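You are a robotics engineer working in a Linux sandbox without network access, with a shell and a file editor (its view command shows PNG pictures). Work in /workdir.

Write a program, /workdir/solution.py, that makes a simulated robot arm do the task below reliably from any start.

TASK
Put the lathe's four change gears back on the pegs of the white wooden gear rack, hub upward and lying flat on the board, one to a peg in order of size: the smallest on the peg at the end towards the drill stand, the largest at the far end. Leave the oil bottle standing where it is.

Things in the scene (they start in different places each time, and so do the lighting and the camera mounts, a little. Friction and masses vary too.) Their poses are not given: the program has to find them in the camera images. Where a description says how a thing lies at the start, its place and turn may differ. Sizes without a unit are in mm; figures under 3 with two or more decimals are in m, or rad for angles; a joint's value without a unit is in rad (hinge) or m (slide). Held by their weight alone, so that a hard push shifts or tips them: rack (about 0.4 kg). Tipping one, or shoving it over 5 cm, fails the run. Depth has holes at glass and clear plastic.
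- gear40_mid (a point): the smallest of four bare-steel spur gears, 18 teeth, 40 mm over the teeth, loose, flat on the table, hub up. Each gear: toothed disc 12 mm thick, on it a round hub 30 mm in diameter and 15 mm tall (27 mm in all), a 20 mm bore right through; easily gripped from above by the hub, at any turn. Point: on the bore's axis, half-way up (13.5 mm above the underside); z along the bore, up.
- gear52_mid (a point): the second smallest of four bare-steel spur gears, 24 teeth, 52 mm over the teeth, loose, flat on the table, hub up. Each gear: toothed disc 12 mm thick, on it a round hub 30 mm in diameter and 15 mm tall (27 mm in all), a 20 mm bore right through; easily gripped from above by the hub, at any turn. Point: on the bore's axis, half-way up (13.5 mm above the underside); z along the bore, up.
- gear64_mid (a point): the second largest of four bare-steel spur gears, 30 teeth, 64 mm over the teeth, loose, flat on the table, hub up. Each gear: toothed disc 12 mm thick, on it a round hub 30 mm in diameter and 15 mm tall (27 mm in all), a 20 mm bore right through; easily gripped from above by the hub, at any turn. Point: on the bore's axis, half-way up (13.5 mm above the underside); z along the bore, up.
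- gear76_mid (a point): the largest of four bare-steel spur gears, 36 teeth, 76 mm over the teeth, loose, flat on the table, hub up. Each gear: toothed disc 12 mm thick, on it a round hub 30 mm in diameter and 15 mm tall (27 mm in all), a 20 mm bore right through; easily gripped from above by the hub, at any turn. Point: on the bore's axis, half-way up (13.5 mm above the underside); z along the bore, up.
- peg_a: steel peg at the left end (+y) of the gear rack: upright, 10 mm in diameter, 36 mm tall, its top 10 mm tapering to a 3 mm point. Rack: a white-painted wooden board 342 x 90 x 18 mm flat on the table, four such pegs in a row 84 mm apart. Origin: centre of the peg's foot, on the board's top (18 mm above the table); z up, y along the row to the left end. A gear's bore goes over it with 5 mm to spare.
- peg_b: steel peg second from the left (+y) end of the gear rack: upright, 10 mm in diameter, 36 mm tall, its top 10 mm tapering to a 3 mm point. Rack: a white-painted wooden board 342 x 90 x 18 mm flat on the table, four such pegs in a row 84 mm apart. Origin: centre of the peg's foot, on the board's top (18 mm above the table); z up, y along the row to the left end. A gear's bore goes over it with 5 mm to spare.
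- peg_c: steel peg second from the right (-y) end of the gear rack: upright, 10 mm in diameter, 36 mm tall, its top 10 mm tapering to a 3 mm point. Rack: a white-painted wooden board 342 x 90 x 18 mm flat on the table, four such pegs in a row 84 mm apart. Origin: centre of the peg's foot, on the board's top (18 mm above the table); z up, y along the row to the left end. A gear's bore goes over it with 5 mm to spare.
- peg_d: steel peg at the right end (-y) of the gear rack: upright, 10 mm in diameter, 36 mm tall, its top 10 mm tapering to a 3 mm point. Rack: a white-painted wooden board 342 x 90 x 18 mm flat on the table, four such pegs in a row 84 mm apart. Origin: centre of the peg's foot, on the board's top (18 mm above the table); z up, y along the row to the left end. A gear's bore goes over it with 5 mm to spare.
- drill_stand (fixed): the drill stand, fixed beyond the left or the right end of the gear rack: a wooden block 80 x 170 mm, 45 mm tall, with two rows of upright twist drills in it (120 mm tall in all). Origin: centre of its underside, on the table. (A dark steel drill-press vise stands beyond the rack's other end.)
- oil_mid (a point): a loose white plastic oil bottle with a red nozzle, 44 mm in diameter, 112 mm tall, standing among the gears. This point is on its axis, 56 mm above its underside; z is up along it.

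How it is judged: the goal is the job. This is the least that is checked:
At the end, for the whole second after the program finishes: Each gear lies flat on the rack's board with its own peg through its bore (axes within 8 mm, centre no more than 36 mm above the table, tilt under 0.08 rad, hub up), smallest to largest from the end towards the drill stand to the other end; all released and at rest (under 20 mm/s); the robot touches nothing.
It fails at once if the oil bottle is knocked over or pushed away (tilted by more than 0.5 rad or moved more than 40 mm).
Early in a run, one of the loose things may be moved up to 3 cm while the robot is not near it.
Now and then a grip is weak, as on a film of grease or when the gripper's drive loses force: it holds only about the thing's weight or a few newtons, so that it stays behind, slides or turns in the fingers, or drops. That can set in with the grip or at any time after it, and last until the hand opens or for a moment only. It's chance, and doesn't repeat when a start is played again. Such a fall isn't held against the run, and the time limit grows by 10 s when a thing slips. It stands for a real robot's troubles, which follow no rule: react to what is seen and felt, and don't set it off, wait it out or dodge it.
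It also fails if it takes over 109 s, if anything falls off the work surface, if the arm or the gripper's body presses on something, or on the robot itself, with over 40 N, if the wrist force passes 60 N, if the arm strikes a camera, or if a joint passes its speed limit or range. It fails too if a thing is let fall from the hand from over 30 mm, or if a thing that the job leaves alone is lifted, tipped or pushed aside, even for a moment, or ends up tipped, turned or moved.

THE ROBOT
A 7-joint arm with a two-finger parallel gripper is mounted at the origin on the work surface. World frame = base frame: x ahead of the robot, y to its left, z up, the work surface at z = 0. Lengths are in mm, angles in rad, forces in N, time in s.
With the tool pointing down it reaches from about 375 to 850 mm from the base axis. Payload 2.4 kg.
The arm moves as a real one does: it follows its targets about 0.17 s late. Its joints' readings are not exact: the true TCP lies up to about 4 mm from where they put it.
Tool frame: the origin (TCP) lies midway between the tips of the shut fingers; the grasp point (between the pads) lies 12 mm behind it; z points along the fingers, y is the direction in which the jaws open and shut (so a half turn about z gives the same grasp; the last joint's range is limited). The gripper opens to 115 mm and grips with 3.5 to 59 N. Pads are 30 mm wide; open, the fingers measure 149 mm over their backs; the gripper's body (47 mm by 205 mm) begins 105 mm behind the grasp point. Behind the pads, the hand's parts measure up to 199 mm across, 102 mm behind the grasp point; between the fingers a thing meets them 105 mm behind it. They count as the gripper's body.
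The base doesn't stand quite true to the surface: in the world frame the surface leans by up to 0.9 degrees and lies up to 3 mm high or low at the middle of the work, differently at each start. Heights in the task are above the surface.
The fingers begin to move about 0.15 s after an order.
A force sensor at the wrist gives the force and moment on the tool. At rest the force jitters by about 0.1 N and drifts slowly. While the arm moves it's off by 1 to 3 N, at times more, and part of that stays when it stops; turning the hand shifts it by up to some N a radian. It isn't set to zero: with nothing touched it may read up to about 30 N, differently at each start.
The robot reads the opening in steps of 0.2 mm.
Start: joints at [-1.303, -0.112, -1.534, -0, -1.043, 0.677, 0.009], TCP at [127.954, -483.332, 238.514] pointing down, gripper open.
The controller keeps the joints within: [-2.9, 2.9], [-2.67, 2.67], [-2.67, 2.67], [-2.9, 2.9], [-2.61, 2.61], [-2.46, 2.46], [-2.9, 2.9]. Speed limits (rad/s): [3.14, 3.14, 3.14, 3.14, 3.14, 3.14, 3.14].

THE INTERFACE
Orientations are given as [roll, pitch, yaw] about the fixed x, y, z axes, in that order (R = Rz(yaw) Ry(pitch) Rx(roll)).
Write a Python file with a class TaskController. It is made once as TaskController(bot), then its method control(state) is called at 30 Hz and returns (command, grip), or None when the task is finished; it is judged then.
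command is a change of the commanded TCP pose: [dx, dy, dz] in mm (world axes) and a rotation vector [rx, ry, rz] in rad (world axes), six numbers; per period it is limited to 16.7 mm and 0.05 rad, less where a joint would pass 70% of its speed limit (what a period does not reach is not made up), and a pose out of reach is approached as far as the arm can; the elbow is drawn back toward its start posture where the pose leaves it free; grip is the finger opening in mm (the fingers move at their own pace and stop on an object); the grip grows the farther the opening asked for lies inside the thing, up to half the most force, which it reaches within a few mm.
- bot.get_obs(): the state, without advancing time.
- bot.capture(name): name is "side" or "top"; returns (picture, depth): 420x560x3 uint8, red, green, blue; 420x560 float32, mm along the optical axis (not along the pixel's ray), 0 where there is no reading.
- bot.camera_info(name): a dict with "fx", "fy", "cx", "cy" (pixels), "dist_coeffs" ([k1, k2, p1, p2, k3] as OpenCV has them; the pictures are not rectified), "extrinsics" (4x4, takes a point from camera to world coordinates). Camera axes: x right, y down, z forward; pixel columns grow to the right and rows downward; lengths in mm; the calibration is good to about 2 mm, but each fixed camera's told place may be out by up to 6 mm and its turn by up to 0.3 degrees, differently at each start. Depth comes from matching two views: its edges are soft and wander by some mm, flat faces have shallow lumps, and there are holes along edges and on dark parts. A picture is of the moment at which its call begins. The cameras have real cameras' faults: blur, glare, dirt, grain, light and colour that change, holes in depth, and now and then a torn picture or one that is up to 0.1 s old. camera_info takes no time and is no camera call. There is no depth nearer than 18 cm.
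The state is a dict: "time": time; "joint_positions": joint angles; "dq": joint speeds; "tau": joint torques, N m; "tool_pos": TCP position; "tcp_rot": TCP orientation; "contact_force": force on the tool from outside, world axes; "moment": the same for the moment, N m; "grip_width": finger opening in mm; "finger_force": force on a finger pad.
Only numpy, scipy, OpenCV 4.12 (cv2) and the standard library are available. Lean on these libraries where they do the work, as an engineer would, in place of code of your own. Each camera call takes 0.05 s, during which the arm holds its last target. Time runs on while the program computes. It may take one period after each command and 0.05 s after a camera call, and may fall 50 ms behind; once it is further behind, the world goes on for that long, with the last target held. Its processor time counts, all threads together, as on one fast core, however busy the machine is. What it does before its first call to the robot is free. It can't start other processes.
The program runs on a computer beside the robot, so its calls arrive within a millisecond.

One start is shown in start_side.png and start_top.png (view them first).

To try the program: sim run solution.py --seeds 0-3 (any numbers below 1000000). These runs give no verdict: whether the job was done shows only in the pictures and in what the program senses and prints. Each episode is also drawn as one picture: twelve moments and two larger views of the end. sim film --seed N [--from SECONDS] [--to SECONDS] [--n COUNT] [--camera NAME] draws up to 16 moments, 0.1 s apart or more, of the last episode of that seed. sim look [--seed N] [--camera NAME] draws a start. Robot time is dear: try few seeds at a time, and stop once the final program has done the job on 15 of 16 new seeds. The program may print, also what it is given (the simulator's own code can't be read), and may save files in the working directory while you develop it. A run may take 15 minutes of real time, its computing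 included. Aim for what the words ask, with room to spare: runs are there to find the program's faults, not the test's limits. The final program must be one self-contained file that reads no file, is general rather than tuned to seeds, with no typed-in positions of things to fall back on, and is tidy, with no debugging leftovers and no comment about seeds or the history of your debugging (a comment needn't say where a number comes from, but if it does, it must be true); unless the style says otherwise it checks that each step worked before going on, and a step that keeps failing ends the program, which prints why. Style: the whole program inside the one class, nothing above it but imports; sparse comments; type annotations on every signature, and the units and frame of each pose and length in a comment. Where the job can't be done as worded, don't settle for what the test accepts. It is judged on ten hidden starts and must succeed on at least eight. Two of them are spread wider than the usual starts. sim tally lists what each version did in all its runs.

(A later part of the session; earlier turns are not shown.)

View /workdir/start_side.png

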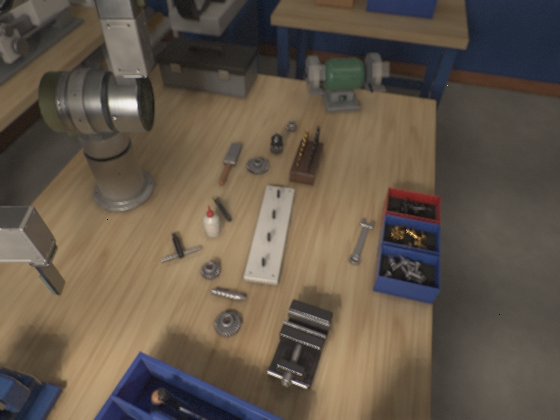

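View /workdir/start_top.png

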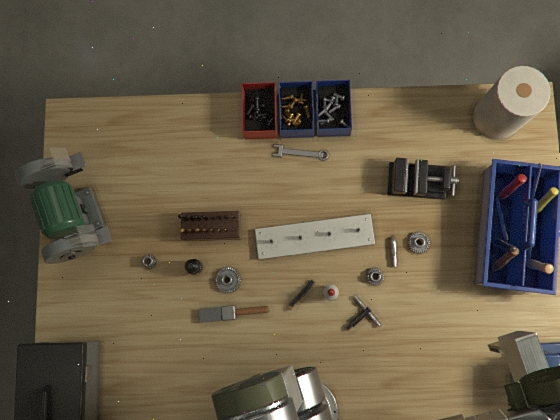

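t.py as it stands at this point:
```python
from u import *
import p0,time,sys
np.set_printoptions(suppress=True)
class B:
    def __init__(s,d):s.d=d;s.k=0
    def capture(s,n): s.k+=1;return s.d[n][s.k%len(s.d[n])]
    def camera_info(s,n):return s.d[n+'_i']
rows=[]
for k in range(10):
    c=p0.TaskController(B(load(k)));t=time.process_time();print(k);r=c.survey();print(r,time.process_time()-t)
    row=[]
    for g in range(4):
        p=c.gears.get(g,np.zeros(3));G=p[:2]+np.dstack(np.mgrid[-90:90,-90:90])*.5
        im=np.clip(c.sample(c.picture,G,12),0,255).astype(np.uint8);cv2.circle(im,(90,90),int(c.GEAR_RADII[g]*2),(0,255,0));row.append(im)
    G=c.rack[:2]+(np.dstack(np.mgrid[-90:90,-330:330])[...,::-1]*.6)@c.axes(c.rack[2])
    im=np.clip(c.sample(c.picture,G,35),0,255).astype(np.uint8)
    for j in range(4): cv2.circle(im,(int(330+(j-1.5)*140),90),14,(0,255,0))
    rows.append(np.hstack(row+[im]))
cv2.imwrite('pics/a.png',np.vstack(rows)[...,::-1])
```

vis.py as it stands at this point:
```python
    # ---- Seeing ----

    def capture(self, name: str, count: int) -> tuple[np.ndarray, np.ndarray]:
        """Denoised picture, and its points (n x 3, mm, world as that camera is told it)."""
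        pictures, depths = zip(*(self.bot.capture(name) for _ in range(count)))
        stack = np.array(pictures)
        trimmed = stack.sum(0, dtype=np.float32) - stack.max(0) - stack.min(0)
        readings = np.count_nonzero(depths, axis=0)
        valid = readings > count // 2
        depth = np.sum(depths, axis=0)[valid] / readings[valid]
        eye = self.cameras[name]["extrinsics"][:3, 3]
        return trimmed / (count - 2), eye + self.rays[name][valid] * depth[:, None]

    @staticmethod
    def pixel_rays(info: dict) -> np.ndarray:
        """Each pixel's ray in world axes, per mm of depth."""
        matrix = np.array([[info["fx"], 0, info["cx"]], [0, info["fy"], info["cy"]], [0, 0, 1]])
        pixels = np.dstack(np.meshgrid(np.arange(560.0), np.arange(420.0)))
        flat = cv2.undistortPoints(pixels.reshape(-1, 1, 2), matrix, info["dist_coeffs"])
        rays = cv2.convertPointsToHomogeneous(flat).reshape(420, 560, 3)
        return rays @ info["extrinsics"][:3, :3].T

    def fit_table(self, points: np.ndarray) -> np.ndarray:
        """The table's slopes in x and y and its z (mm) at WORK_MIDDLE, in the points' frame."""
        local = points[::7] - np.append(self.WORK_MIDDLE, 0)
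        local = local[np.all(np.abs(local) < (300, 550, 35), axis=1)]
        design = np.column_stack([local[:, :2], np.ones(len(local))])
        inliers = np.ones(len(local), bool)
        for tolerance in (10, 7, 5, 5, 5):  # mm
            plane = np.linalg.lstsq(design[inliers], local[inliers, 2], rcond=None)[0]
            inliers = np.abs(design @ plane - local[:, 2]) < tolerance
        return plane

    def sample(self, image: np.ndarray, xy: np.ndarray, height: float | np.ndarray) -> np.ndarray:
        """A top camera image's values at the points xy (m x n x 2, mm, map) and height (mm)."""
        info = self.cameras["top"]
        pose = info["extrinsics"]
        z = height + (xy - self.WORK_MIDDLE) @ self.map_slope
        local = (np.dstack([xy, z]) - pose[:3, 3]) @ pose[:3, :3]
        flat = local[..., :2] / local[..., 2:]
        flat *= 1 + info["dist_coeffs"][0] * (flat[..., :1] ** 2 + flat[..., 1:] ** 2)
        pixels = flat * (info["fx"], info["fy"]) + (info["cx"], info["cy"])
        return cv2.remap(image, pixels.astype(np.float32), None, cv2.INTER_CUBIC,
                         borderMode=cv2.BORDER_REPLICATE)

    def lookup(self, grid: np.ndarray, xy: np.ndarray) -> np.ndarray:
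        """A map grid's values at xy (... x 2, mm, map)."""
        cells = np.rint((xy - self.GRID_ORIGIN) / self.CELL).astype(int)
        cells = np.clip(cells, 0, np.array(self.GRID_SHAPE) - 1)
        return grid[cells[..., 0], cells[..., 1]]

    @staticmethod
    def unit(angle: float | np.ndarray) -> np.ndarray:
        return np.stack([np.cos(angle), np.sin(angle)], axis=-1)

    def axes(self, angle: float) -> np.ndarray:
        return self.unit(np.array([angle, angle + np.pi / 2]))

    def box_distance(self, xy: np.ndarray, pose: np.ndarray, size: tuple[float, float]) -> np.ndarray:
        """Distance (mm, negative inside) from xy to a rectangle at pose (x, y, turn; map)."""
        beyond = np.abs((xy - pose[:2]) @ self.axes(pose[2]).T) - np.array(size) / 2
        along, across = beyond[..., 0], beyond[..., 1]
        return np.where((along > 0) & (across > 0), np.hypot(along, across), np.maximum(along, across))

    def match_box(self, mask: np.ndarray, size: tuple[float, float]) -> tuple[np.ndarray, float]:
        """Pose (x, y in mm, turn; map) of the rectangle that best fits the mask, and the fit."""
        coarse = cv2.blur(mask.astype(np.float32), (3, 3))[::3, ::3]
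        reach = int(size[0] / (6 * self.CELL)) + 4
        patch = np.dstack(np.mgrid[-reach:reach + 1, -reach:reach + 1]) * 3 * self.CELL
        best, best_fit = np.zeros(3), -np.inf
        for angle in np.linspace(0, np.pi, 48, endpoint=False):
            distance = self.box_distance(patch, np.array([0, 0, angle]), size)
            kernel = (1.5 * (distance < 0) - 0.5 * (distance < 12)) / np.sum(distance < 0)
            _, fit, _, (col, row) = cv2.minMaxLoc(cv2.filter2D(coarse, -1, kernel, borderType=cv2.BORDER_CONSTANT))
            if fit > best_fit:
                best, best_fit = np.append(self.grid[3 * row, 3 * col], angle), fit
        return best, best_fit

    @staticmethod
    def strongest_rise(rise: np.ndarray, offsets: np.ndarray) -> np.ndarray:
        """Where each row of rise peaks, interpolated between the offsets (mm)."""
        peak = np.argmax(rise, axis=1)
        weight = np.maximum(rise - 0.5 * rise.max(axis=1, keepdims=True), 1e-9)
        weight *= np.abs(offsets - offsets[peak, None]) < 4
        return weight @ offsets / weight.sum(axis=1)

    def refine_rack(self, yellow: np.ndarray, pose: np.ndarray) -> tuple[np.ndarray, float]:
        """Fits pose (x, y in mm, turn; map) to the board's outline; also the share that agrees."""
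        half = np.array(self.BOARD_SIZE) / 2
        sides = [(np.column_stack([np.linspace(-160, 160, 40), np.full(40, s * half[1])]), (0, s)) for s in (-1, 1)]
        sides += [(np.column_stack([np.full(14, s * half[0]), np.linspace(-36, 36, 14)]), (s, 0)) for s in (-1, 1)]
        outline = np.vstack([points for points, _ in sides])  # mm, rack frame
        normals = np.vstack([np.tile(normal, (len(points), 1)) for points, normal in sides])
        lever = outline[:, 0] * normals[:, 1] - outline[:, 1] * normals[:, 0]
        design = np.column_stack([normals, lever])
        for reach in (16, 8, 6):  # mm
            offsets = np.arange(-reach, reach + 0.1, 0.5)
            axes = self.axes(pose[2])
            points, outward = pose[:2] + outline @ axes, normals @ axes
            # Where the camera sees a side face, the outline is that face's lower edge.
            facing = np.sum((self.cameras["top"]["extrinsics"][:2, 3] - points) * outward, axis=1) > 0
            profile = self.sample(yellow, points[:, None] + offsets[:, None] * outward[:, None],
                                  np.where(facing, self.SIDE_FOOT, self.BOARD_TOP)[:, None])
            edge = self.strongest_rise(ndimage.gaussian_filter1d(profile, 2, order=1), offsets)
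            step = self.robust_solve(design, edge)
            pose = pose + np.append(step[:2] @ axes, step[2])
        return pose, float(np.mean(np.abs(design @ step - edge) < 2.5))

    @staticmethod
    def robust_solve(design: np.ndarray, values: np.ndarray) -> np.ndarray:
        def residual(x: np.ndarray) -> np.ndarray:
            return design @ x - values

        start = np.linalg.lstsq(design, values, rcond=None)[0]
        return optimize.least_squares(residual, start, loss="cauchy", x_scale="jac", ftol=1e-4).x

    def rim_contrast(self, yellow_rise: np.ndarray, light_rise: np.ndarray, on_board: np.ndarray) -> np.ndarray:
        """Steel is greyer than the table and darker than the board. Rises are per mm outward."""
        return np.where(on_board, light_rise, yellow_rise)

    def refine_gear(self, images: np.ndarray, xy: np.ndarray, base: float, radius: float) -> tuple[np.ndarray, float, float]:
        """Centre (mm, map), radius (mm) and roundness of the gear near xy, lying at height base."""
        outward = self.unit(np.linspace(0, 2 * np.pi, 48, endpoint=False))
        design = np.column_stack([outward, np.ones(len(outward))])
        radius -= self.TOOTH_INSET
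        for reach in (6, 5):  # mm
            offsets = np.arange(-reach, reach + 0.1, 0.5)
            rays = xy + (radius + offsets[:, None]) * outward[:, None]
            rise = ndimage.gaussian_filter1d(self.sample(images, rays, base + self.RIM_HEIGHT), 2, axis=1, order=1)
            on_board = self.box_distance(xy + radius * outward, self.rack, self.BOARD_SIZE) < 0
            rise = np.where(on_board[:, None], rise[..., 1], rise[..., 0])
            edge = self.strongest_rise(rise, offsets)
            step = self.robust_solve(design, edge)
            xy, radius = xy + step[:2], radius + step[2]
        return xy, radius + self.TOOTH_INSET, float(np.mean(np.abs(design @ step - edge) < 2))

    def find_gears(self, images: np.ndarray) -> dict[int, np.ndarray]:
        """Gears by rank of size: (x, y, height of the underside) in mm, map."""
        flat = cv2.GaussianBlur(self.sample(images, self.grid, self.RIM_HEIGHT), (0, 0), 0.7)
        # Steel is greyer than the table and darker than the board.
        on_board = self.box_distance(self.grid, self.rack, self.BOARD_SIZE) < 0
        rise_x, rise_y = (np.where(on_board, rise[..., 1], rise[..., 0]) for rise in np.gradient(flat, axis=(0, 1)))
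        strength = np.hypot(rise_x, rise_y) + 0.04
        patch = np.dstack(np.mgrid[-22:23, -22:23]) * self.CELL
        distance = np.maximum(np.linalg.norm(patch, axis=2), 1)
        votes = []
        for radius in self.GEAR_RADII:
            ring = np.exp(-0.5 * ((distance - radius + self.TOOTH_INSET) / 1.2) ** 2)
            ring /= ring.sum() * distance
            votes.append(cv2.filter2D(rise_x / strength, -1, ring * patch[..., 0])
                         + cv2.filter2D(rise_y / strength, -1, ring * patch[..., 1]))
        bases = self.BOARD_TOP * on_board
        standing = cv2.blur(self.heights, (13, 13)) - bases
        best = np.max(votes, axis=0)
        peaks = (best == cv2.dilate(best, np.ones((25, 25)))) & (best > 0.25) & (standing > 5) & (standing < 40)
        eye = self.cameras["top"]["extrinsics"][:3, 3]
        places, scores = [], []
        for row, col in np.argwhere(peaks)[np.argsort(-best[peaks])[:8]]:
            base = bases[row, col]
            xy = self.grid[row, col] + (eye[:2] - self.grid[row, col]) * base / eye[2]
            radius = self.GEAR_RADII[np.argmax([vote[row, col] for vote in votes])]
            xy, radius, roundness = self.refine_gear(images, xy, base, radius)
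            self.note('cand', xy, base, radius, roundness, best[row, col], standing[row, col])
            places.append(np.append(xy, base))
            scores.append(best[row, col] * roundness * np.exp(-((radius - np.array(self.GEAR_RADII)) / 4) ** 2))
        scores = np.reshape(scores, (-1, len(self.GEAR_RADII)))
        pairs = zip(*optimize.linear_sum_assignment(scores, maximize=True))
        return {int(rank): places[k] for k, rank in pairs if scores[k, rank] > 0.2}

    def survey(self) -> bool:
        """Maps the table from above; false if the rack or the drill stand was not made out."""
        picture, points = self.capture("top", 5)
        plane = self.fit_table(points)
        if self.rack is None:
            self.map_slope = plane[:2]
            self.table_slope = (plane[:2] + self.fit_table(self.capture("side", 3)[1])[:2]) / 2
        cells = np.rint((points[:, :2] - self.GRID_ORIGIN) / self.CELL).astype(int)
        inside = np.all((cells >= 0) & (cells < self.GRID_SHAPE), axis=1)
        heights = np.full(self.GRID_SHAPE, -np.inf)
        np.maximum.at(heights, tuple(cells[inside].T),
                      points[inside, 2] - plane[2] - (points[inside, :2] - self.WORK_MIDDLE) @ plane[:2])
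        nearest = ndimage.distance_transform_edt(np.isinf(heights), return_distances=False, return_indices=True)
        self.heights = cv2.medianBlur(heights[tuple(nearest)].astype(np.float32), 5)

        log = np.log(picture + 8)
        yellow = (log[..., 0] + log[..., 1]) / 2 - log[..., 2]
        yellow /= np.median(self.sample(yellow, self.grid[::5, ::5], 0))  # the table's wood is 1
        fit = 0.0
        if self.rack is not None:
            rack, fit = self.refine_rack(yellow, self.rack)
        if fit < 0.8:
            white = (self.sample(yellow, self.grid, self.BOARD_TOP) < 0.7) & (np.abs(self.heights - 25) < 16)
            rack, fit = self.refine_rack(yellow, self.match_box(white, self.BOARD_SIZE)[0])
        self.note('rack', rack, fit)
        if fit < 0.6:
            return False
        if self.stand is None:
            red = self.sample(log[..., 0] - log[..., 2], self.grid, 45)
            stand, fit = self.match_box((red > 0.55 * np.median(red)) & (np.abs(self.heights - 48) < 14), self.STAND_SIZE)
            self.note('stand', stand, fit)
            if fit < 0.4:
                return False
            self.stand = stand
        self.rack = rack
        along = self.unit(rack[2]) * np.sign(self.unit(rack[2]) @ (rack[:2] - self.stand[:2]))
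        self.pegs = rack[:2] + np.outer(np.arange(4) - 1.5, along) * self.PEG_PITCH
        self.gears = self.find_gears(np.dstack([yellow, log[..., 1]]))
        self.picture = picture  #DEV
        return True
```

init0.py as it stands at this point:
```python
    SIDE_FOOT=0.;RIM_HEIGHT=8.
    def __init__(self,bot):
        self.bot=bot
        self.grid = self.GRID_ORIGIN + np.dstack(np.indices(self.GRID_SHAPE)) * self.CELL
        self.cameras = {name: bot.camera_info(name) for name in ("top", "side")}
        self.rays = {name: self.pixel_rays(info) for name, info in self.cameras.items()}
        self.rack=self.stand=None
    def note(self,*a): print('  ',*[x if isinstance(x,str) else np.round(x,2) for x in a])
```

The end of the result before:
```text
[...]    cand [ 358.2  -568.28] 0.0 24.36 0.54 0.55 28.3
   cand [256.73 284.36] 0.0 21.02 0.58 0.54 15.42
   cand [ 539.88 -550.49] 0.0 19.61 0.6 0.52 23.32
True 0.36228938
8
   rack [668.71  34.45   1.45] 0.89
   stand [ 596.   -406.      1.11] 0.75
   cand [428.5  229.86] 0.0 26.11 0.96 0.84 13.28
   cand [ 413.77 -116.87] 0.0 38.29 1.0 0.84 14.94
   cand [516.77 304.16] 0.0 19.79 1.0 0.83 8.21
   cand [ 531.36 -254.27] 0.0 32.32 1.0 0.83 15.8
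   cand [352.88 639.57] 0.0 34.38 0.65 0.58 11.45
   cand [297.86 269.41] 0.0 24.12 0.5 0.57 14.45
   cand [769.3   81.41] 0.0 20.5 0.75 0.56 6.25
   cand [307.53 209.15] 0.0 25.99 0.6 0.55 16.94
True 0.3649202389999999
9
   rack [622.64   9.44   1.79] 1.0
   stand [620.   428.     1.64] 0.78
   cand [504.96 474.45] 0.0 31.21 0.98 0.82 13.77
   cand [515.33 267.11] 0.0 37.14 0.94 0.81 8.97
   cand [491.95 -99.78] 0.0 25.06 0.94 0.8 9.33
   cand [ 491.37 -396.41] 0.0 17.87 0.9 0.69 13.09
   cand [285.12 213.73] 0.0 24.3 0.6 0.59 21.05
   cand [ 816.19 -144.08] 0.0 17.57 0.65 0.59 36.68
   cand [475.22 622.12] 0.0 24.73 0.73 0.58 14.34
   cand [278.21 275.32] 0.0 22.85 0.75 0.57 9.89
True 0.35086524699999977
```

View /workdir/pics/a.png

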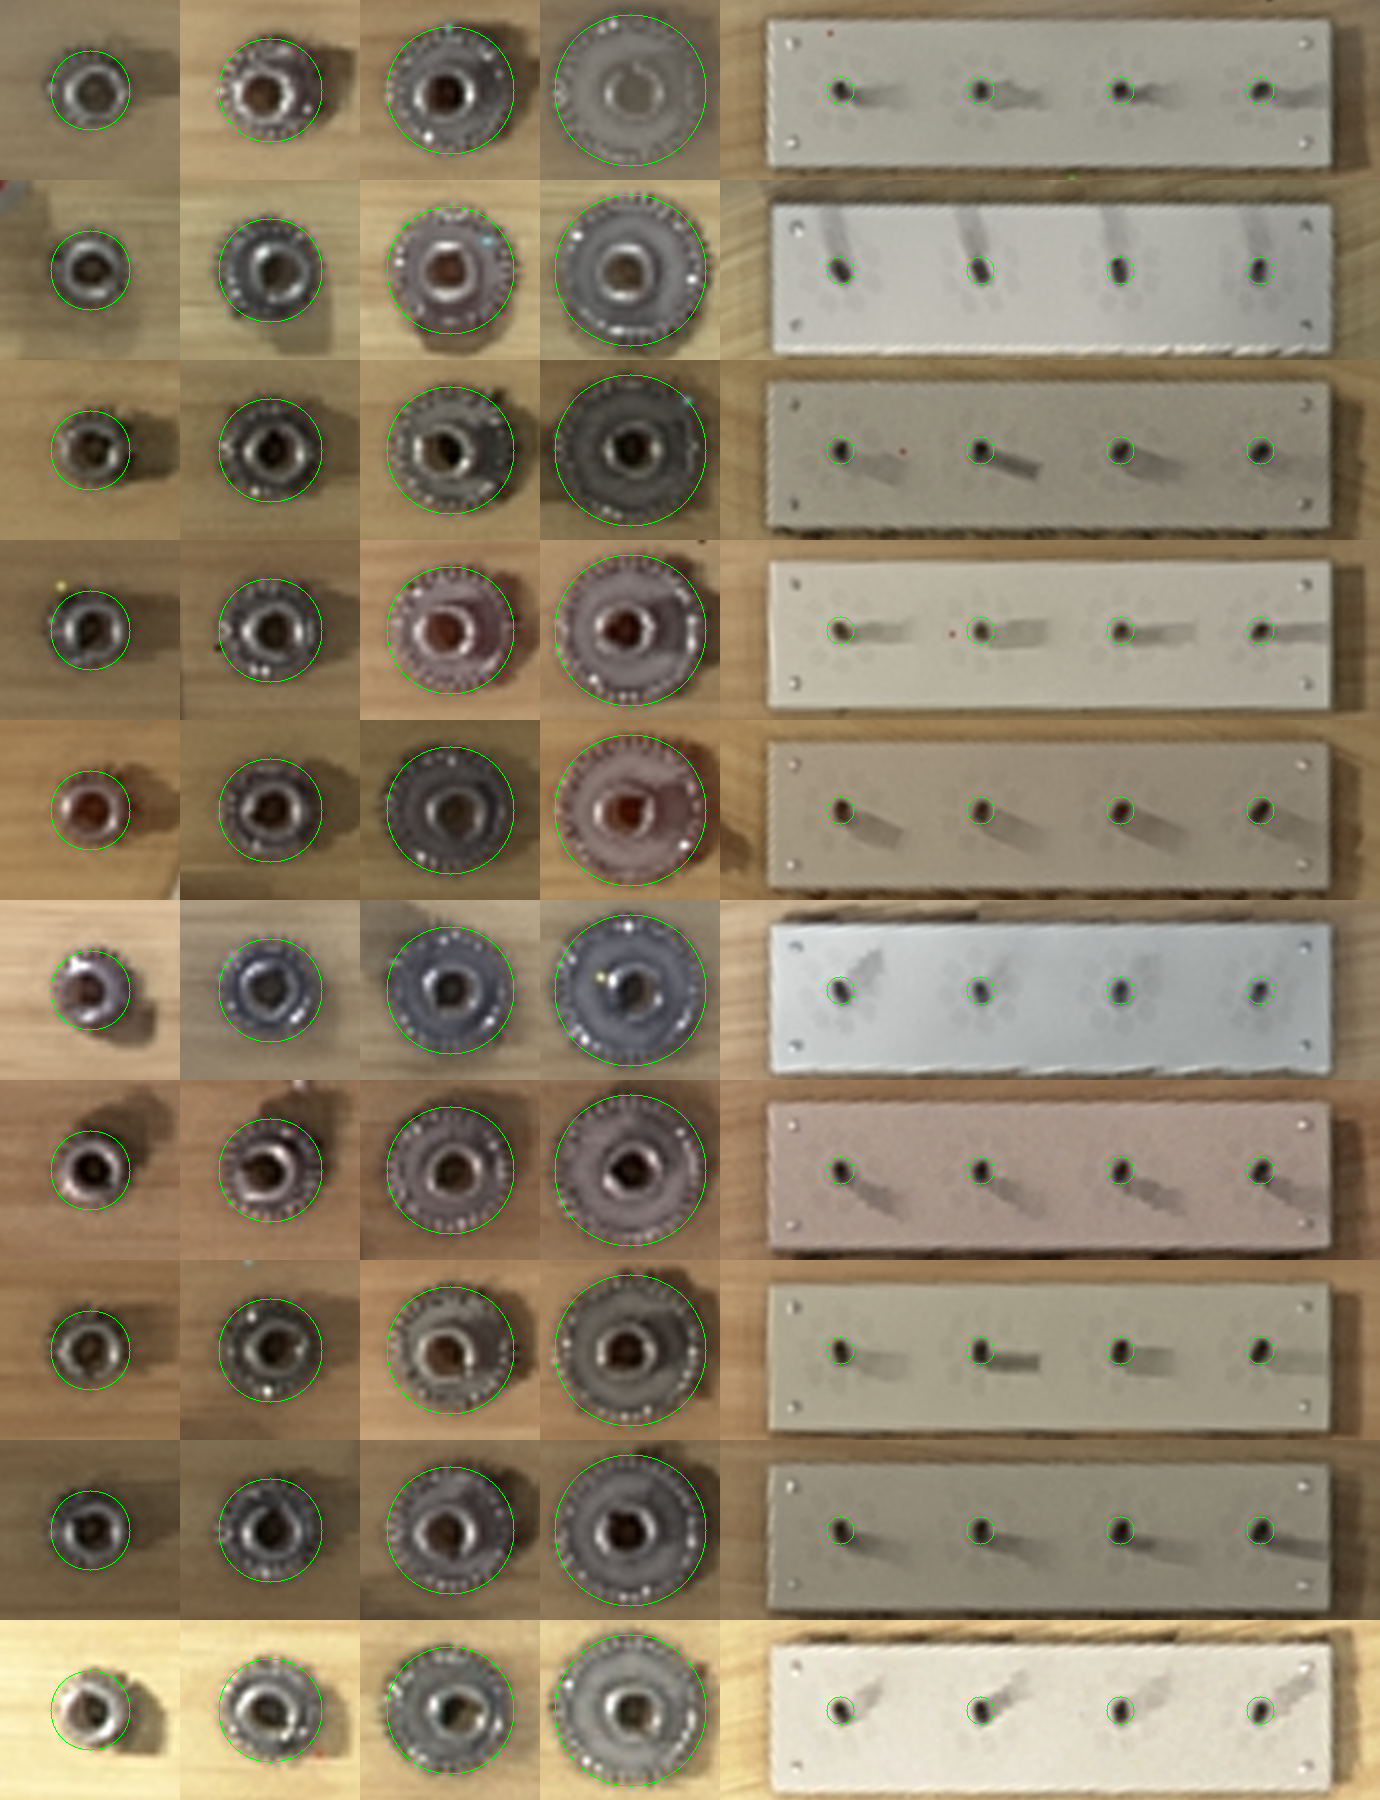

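```bash
cd /workdir; python3 - <<'E'
s=open('vis.py').read()
a=s.index('    def rim_contrast');b=s.index('    def find_gears')
s=s[:a]+'''    def fit_circle(self, images: np.ndarray, xy: np.ndarray, height: float, radius: float,
                   by_light: bool = False) -> tuple[np.ndarray, float, float]:
        """Centre (mm, map), radius (mm) and roundness of a circular edge at that height (mm)."""
        outward = self.unit(np.linspace(0, 2 * np.pi, 48, endpoint=False))
        design = np.column_stack([outward, np.ones(len(outward))])
        for reach in (6, 4):  # mm
            offsets = np.arange(-reach, reach + 0.1, 0.5)
            rays = xy + (radius + offsets[:, None]) * outward[:, None]
            rise = ndimage.gaussian_filter1d(self.sample(images, rays, height), 2, axis=1, order=1)
            on_board = self.box_distance(xy + radius * outward, self.rack, self.BOARD_SIZE) < 0
            rise = np.where(by_light | on_board[:, None], rise[..., 1], rise[..., 0])
            edge = self.strongest_rise(rise, offsets)
            step = self.robust_solve(design, edge)
            xy, radius = xy + step[:2], radius + step[2]
        return xy, radius, float(np.mean(np.abs(design @ step - edge) < 2))

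'''+s[b:]
s=s.replace('''            xy, radius, roundness = self.refine_gear(images, xy, base, radius)
            self.note('cand', xy, base, radius, roundness, best[row, col], standing[row, col])
''','''            xy, radius, roundness = self.fit_circle(images, xy, base + self.RIM_HEIGHT, radius - self.TOOTH_INSET)
            radius += self.TOOTH_INSET
            bore, bore_radius, bore_roundness = self.fit_circle(images, xy, base + self.HUB_TOP, self.BORE_RADIUS, True)
            self.note('cand', xy, base, radius, roundness, best[row, col], standing[row, col], bore-xy, bore_radius, bore_roundness)
''').replace('self.SIDE_FOOT','self.BOARD_TOP / 2').replace("the outline is that face's lower edge","the outline lies about half-way down it")
open('vis.py','w').write(s)
E
sed -i 's/SIDE_FOOT=0./BORE_RADIUS=10./' init0.py; cat head.py init0.py vis.py > p0.py; python3 t.py
```

```text
0
   rack [445.51  41.49   1.77] 1.0
   stand [ 632.   -244.      1.96] 0.8
   cand [ 467.08 -231.1 ] 0.0 31.93 0.96 0.82 10.16 [ 0.2  -0.32] 8.56 1.0
   cand [ 590.52 -388.27] 0.0 25.21 1.0 0.8 11.88 [-0.13 -0.27] 9.44 1.0
   cand [586.24 344.08] 0.0 19.61 0.98 0.75 12.9 [-0.99 -0.82] 9.62 1.0
   cand [497.92 275.98] 0.0 38.6 1.0 0.72 12.68 [-0.18 -1.13] 9.83 0.98
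   cand [250.75 249.84] 0.0 20.84 0.77 0.59 15.05 [-0.42 -2.67] 10.52 0.65
   cand [273.37 189.16] 0.0 26.16 0.75 0.55 20.71 [0.15 6.11] 10.75 0.85
   cand [453.1  654.69] 0.0 37.39 0.67 0.54 12.01 [-0.36  0.68] 10.66 0.77
   cand [842.61 -33.56] 0.0 24.34 0.69 0.49 39.9 [ 2.99 -4.52] 9.89 0.81
True 0.4078131840000001
1
   rack [650.98  44.8    1.97] 1.0
   stand [668.   362.     1.51] 0.73
   cand [ 484.35 -380.81] 0.0 37.55 1.0 0.83 12.46 [-0.22  0.61] 9.28 1.0
   cand [ 442.16 -235.22] 0.0 31.14 1.0 0.82 10.82 [-1.1  0.8] 9.08 1.0
   cand [496.45 470.91] 0.0 24.62 1.0 0.81 14.65 [-0.55  0.05] 9.26 1.0
   cand [491.89  81.78] 0.0 18.26 1.0 0.8 8.76 [-2.11 -0.55] 8.51 1.0
   cand [804.48  46.6 ] 0.0 18.2 0.9 0.65 39.59 [1.13 1.53] 11.93 0.77
   cand [291.45 171.61] 0.0 25.15 0.77 0.6 21.83 [-0.3  6. ] 12.01 0.83
   cand [288.54 231.84] 0.0 23.32 0.77 0.6 16.28 [ 0.12 -2.08] 7.79 0.79
   cand [ 646.33 -614.93] 0.0 28.94 0.77 0.58 9.26 [-0.53  2.75] 8.35 0.79
True 0.39468679799999995
2
   rack [541.86   1.63   1.22] 1.0
   stand [644.   392.     1.37] 0.78
   cand [ 503.09 -353.45] 0.0 31.13 1.0 0.79 12.41 [-0.61 -1.06] 9.22 1.0
   cand [339.21 275.97] 0.0 37.44 0.94 0.78 11.69 [-1.03 -2.37] 8.05 1.0
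   cand [443.38 272.38] 0.0 24.51 1.0 0.76 10.79 [-1.17 -1.2 ] 7.55 1.0
   cand [ 507.61 -254.45] 0.0 17.93 1.0 0.73 8.17 [-1.28  1.75] 9.36 1.0
   cand [264.4  206.43] 0.0 26.5 0.75 0.57 16.56 [0.47 2.26] 8.94 0.56
   cand [740.12 538.22] 0.0 40.78 0.77 0.56 36.73 [5.05 3.39] 8.98 0.92
   cand [457.66 643.36] 0.0 34.7 0.69 0.55 11.53 [-2.36  3.14] 11.97 0.81
   cand [604.86 592.59] 0.0 19.34 0.77 0.55 23.4 [-0.58  2.25] 8.66 0.69
True 0.375630814
3
   rack [484.35   1.02   1.63] 1.0
   stand [542.   410.     1.57] 0.79
   cand [438.78 236.86] 0.0 25.91 1.0 0.83 14.4 [-0.42 -0.49] 8.54 1.0
   cand [411.14 382.25] 0.0 19.85 0.96 0.83 11.78 [-0.04 -1.89] 9.16 1.0
   cand [ 487.88 -326.08] 0.0 31.59 1.0 0.82 12.19 [-0.74 -0.09] 9.51 1.0
   cand [ 341.89 -252.15] 0.0 37.49 0.98 0.82 15.8 [-0.45 -0.43] 8.29 0.98
   cand [ 543.57 -618.83] 0.0 18.87 0.69 0.57 25.16 [ 0.9  -0.16] 10.67 0.73
   cand [306.73 272.21] 0.0 22.5 0.88 0.55 11.62 [ 1.74 -0.27] 10.36 0.69
   cand [ 394.61 -625.47] 0.0 19.36 0.81 0.53 6.84 [ 4.19 -0.89] 10.91 0.81
   cand [ 813.71 -147.47] 0.0 21.08 0.73 0.52 33.62 [-2.89  1.53] 10.39 0.69
True 0.37278122000000025
4
   rack [583.79 -40.23   1.15] 1.0
   stand [686.   320.     1.51] 0.84
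   cand [508.67 402.66] 0.0 31.56 1.0 0.82 11.81 [ 0.71 -1.16] 9.7 1.0
   cand [ 468.58 -349.59] 0.0 37.44 0.94 0.8 7.13 [ 0.24 -0.34] 9.25 1.0
   cand [403.11 136.62] 0.0 25.03 0.96 0.8 8.9 [-0.84 -0.68] 8.49 1.0
   cand [ 486.8  -243.79] 0.0 17.84 0.98 0.73 7.07 [-0.3   2.13] 9.37 1.0
   cand [809.22  35.63] 0.0 19.51 0.81 0.57 39.94 [-0.22  2.73] 8.24 0.79
   cand [280.5  230.32] 0.0 22.38 0.73 0.56 20.61 [1.58 0.95] 9.28 0.67
   cand [379.34 645.77] 0.0 35.16 0.6 0.55 20.29 [-3.37  2.12] 10.47 0.69
   cand [556.01 597.23] 0.0 20.27 0.77 0.55 29.11 [2.15 4.94] 10.21 0.69
True 0.36964632799999997
5
   rack [598.99   0.48   1.7 ] 1.0
   stand [548.  338.    1.7] 0.57
   cand [420.1  360.21] 0.0 38.01 1.0 0.88 10.28 [-1.08 -2.47] 7.67 0.83
   cand [402.18 206.14] 0.0 31.74 1.0 0.87 8.25 [-1.12 -1.98] 8.32 1.0
   cand [425.79  -3.83] 0.0 24.71 1.0 0.87 12.18 [-2.06 -0.42] 9.27 1.0
   cand [ 498.97 -354.21] 0.0 19.52 1.0 0.85 13.89 [-2.09  1.29] 8.77 0.85
   cand [808.   -38.94] 0.0 17.64 0.83 0.63 35.31 [2.37 2.99] 12.49 0.77
   cand [268.04 203.02] 0.0 23.49 0.81 0.63 19.07 [ 1.63 -2.98] 12.68 0.67
   cand [255.94 260.79] 0.0 26.6 0.77 0.61 15.8 [0.49 0.24] 8.53 0.83
   cand [807.82 -77.31] 0.0 17.49 0.83 0.6 37.54 [ 3.23 -0.23] 13.0 0.75
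True 0.359148958
6
   rack [601.01  60.65   1.75] 1.0
   stand [542.   458.     1.77] 0.78
   cand [487.7  284.32] 0.0 32.31 0.98 0.84 11.01 [ 0.25 -0.76] 9.1 1.0
   cand [412.44 182.82] 0.0 38.44 1.0 0.82 13.23 [-0.07 -1.28] 8.44 1.0
   cand [ 484.55 -307.04] 0.0 25.59 1.0 0.81 11.73 [ 0.11 -0.63] 9.07 1.0
   cand [ 476.68 -168.13] 0.0 18.73 0.98 0.79 12.43 [-1.55  2.43] 7.93 1.0
   cand [ 631.13 -585.55] 0.0 36.46 0.73 0.6 36.97 [ 0.38 -4.26] 10.33 0.75
   cand [ 335.6  -642.15] 0.0 21.1 0.75 0.59 7.24 [3.45 0.79] 10.31 0.62
   cand [239.9  247.37] 0.0 22.18 0.81 0.56 14.11 [-1.83 -2.91] 10.8 0.75
   cand [819.36 -30.59] 0.0 27.8 0.77 0.54 36.61 [3.   2.91] 9.24 0.83
True 0.36448260700000024
7
   rack [643.69   9.97   1.54] 1.0
   stand [656.   338.     1.77] 0.81
   cand [ 424.58 -143.07] 0.0 37.25 0.98 0.79 11.29 [-0.8  -0.99] 8.66 1.0
   cand [ 623.17 -321.11] 0.0 31.27 1.0 0.78 12.86 [-0.23 -0.01] 9.38 0.96
   cand [349.34 333.11] 0.0 24.22 1.0 0.77 13.83 [-1.45 -0.11] 8.75 0.96
   cand [534.69 179.16] 0.0 18.04 1.0 0.75 9.67 [-1.89 -2.15] 9.08 0.98
   cand [811.65 -38.87] 0.0 17.89 0.77 0.55 39.81 [0.92 0.56] 11.29 0.62
   cand [ 359.47 -568.46] 0.0 25.12 0.73 0.55 28.3 [1.7  3.53] 10.46 0.92
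   cand [256.9  284.06] 0.0 21.09 0.73 0.54 15.42 [-1.2 -0.4] 7.2 0.79
   cand [ 540.43 -550.37] 0.0 19.63 0.69 0.52 23.32 [ 3.46 -1.74] 9.3 0.81
True 0.3659037980000006
8
   rack [668.64  34.46   1.45] 1.0
   stand [ 596.   -406.      1.11] 0.75
   cand [428.52 229.84] 0.0 26.11 1.0 0.84 13.28 [-0.86 -1.47] 8.44 1.0
   cand [ 413.77 -116.86] 0.0 38.31 1.0 0.84 14.94 [ 0.25 -0.8 ] 8.74 0.96
   cand [516.79 304.11] 0.0 19.78 1.0 0.83 8.21 [-0.57 -1.49] 8.93 1.0
   cand [ 531.34 -254.29] 0.0 32.34 1.0 0.83 15.8 [-0.03 -0.13] 9.29 0.94
   cand [353.16 640.98] 0.0 35.29 0.77 0.58 11.45 [1.91 2.73] 7.44 0.9
   cand [297.96 269.48] 0.0 24.2 0.71 0.57 14.45 [-0.59  2.78] 10.73 0.81
   cand [769.32  81.51] 0.0 20.41 0.83 0.56 6.25 [-3.91 -1.01] 9.17 0.81
   cand [306.67 209.17] 0.0 26.44 0.75 0.55 16.94 [-2.4   0.24] 7.38 0.79
True 0.35968786900000005
9
   rack [621.92   9.28   1.79] 1.0
   stand [620.   428.     1.64] 0.78
   cand [505.01 474.44] 0.0 31.19 1.0 0.82 13.77 [ 0.36 -0.32] 8.97 0.94
   cand [515.28 267.11] 0.0 37.15 1.0 0.81 8.97 [-1.24 -0.94] 8.46 1.0
   cand [491.86 -99.83] 0.0 25.02 1.0 0.8 9.33 [-0.78  0.42] 8.27 1.0
   cand [ 491.34 -396.38] 0.0 17.89 0.94 0.69 13.09 [-0.43  2.56] 9.38 1.0
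   cand [284.34 213.39] 0.0 24.32 0.75 0.59 21.05 [-1.19 -3.82] 10.31 0.77
   cand [ 816.67 -144.12] 0.0 17.92 0.79 0.59 36.68 [ 2.23 -3.69] 13.0 0.67
   cand [475.21 622.1 ] 0.0 24.72 0.79 0.58 14.34 [-3.76  4.93] 10.15 0.73
   cand [278.44 275.35] 0.0 22.99 0.83 0.57 9.89 [2.51 2.18] 9.13 0.81
True 0.36402043599999967
```

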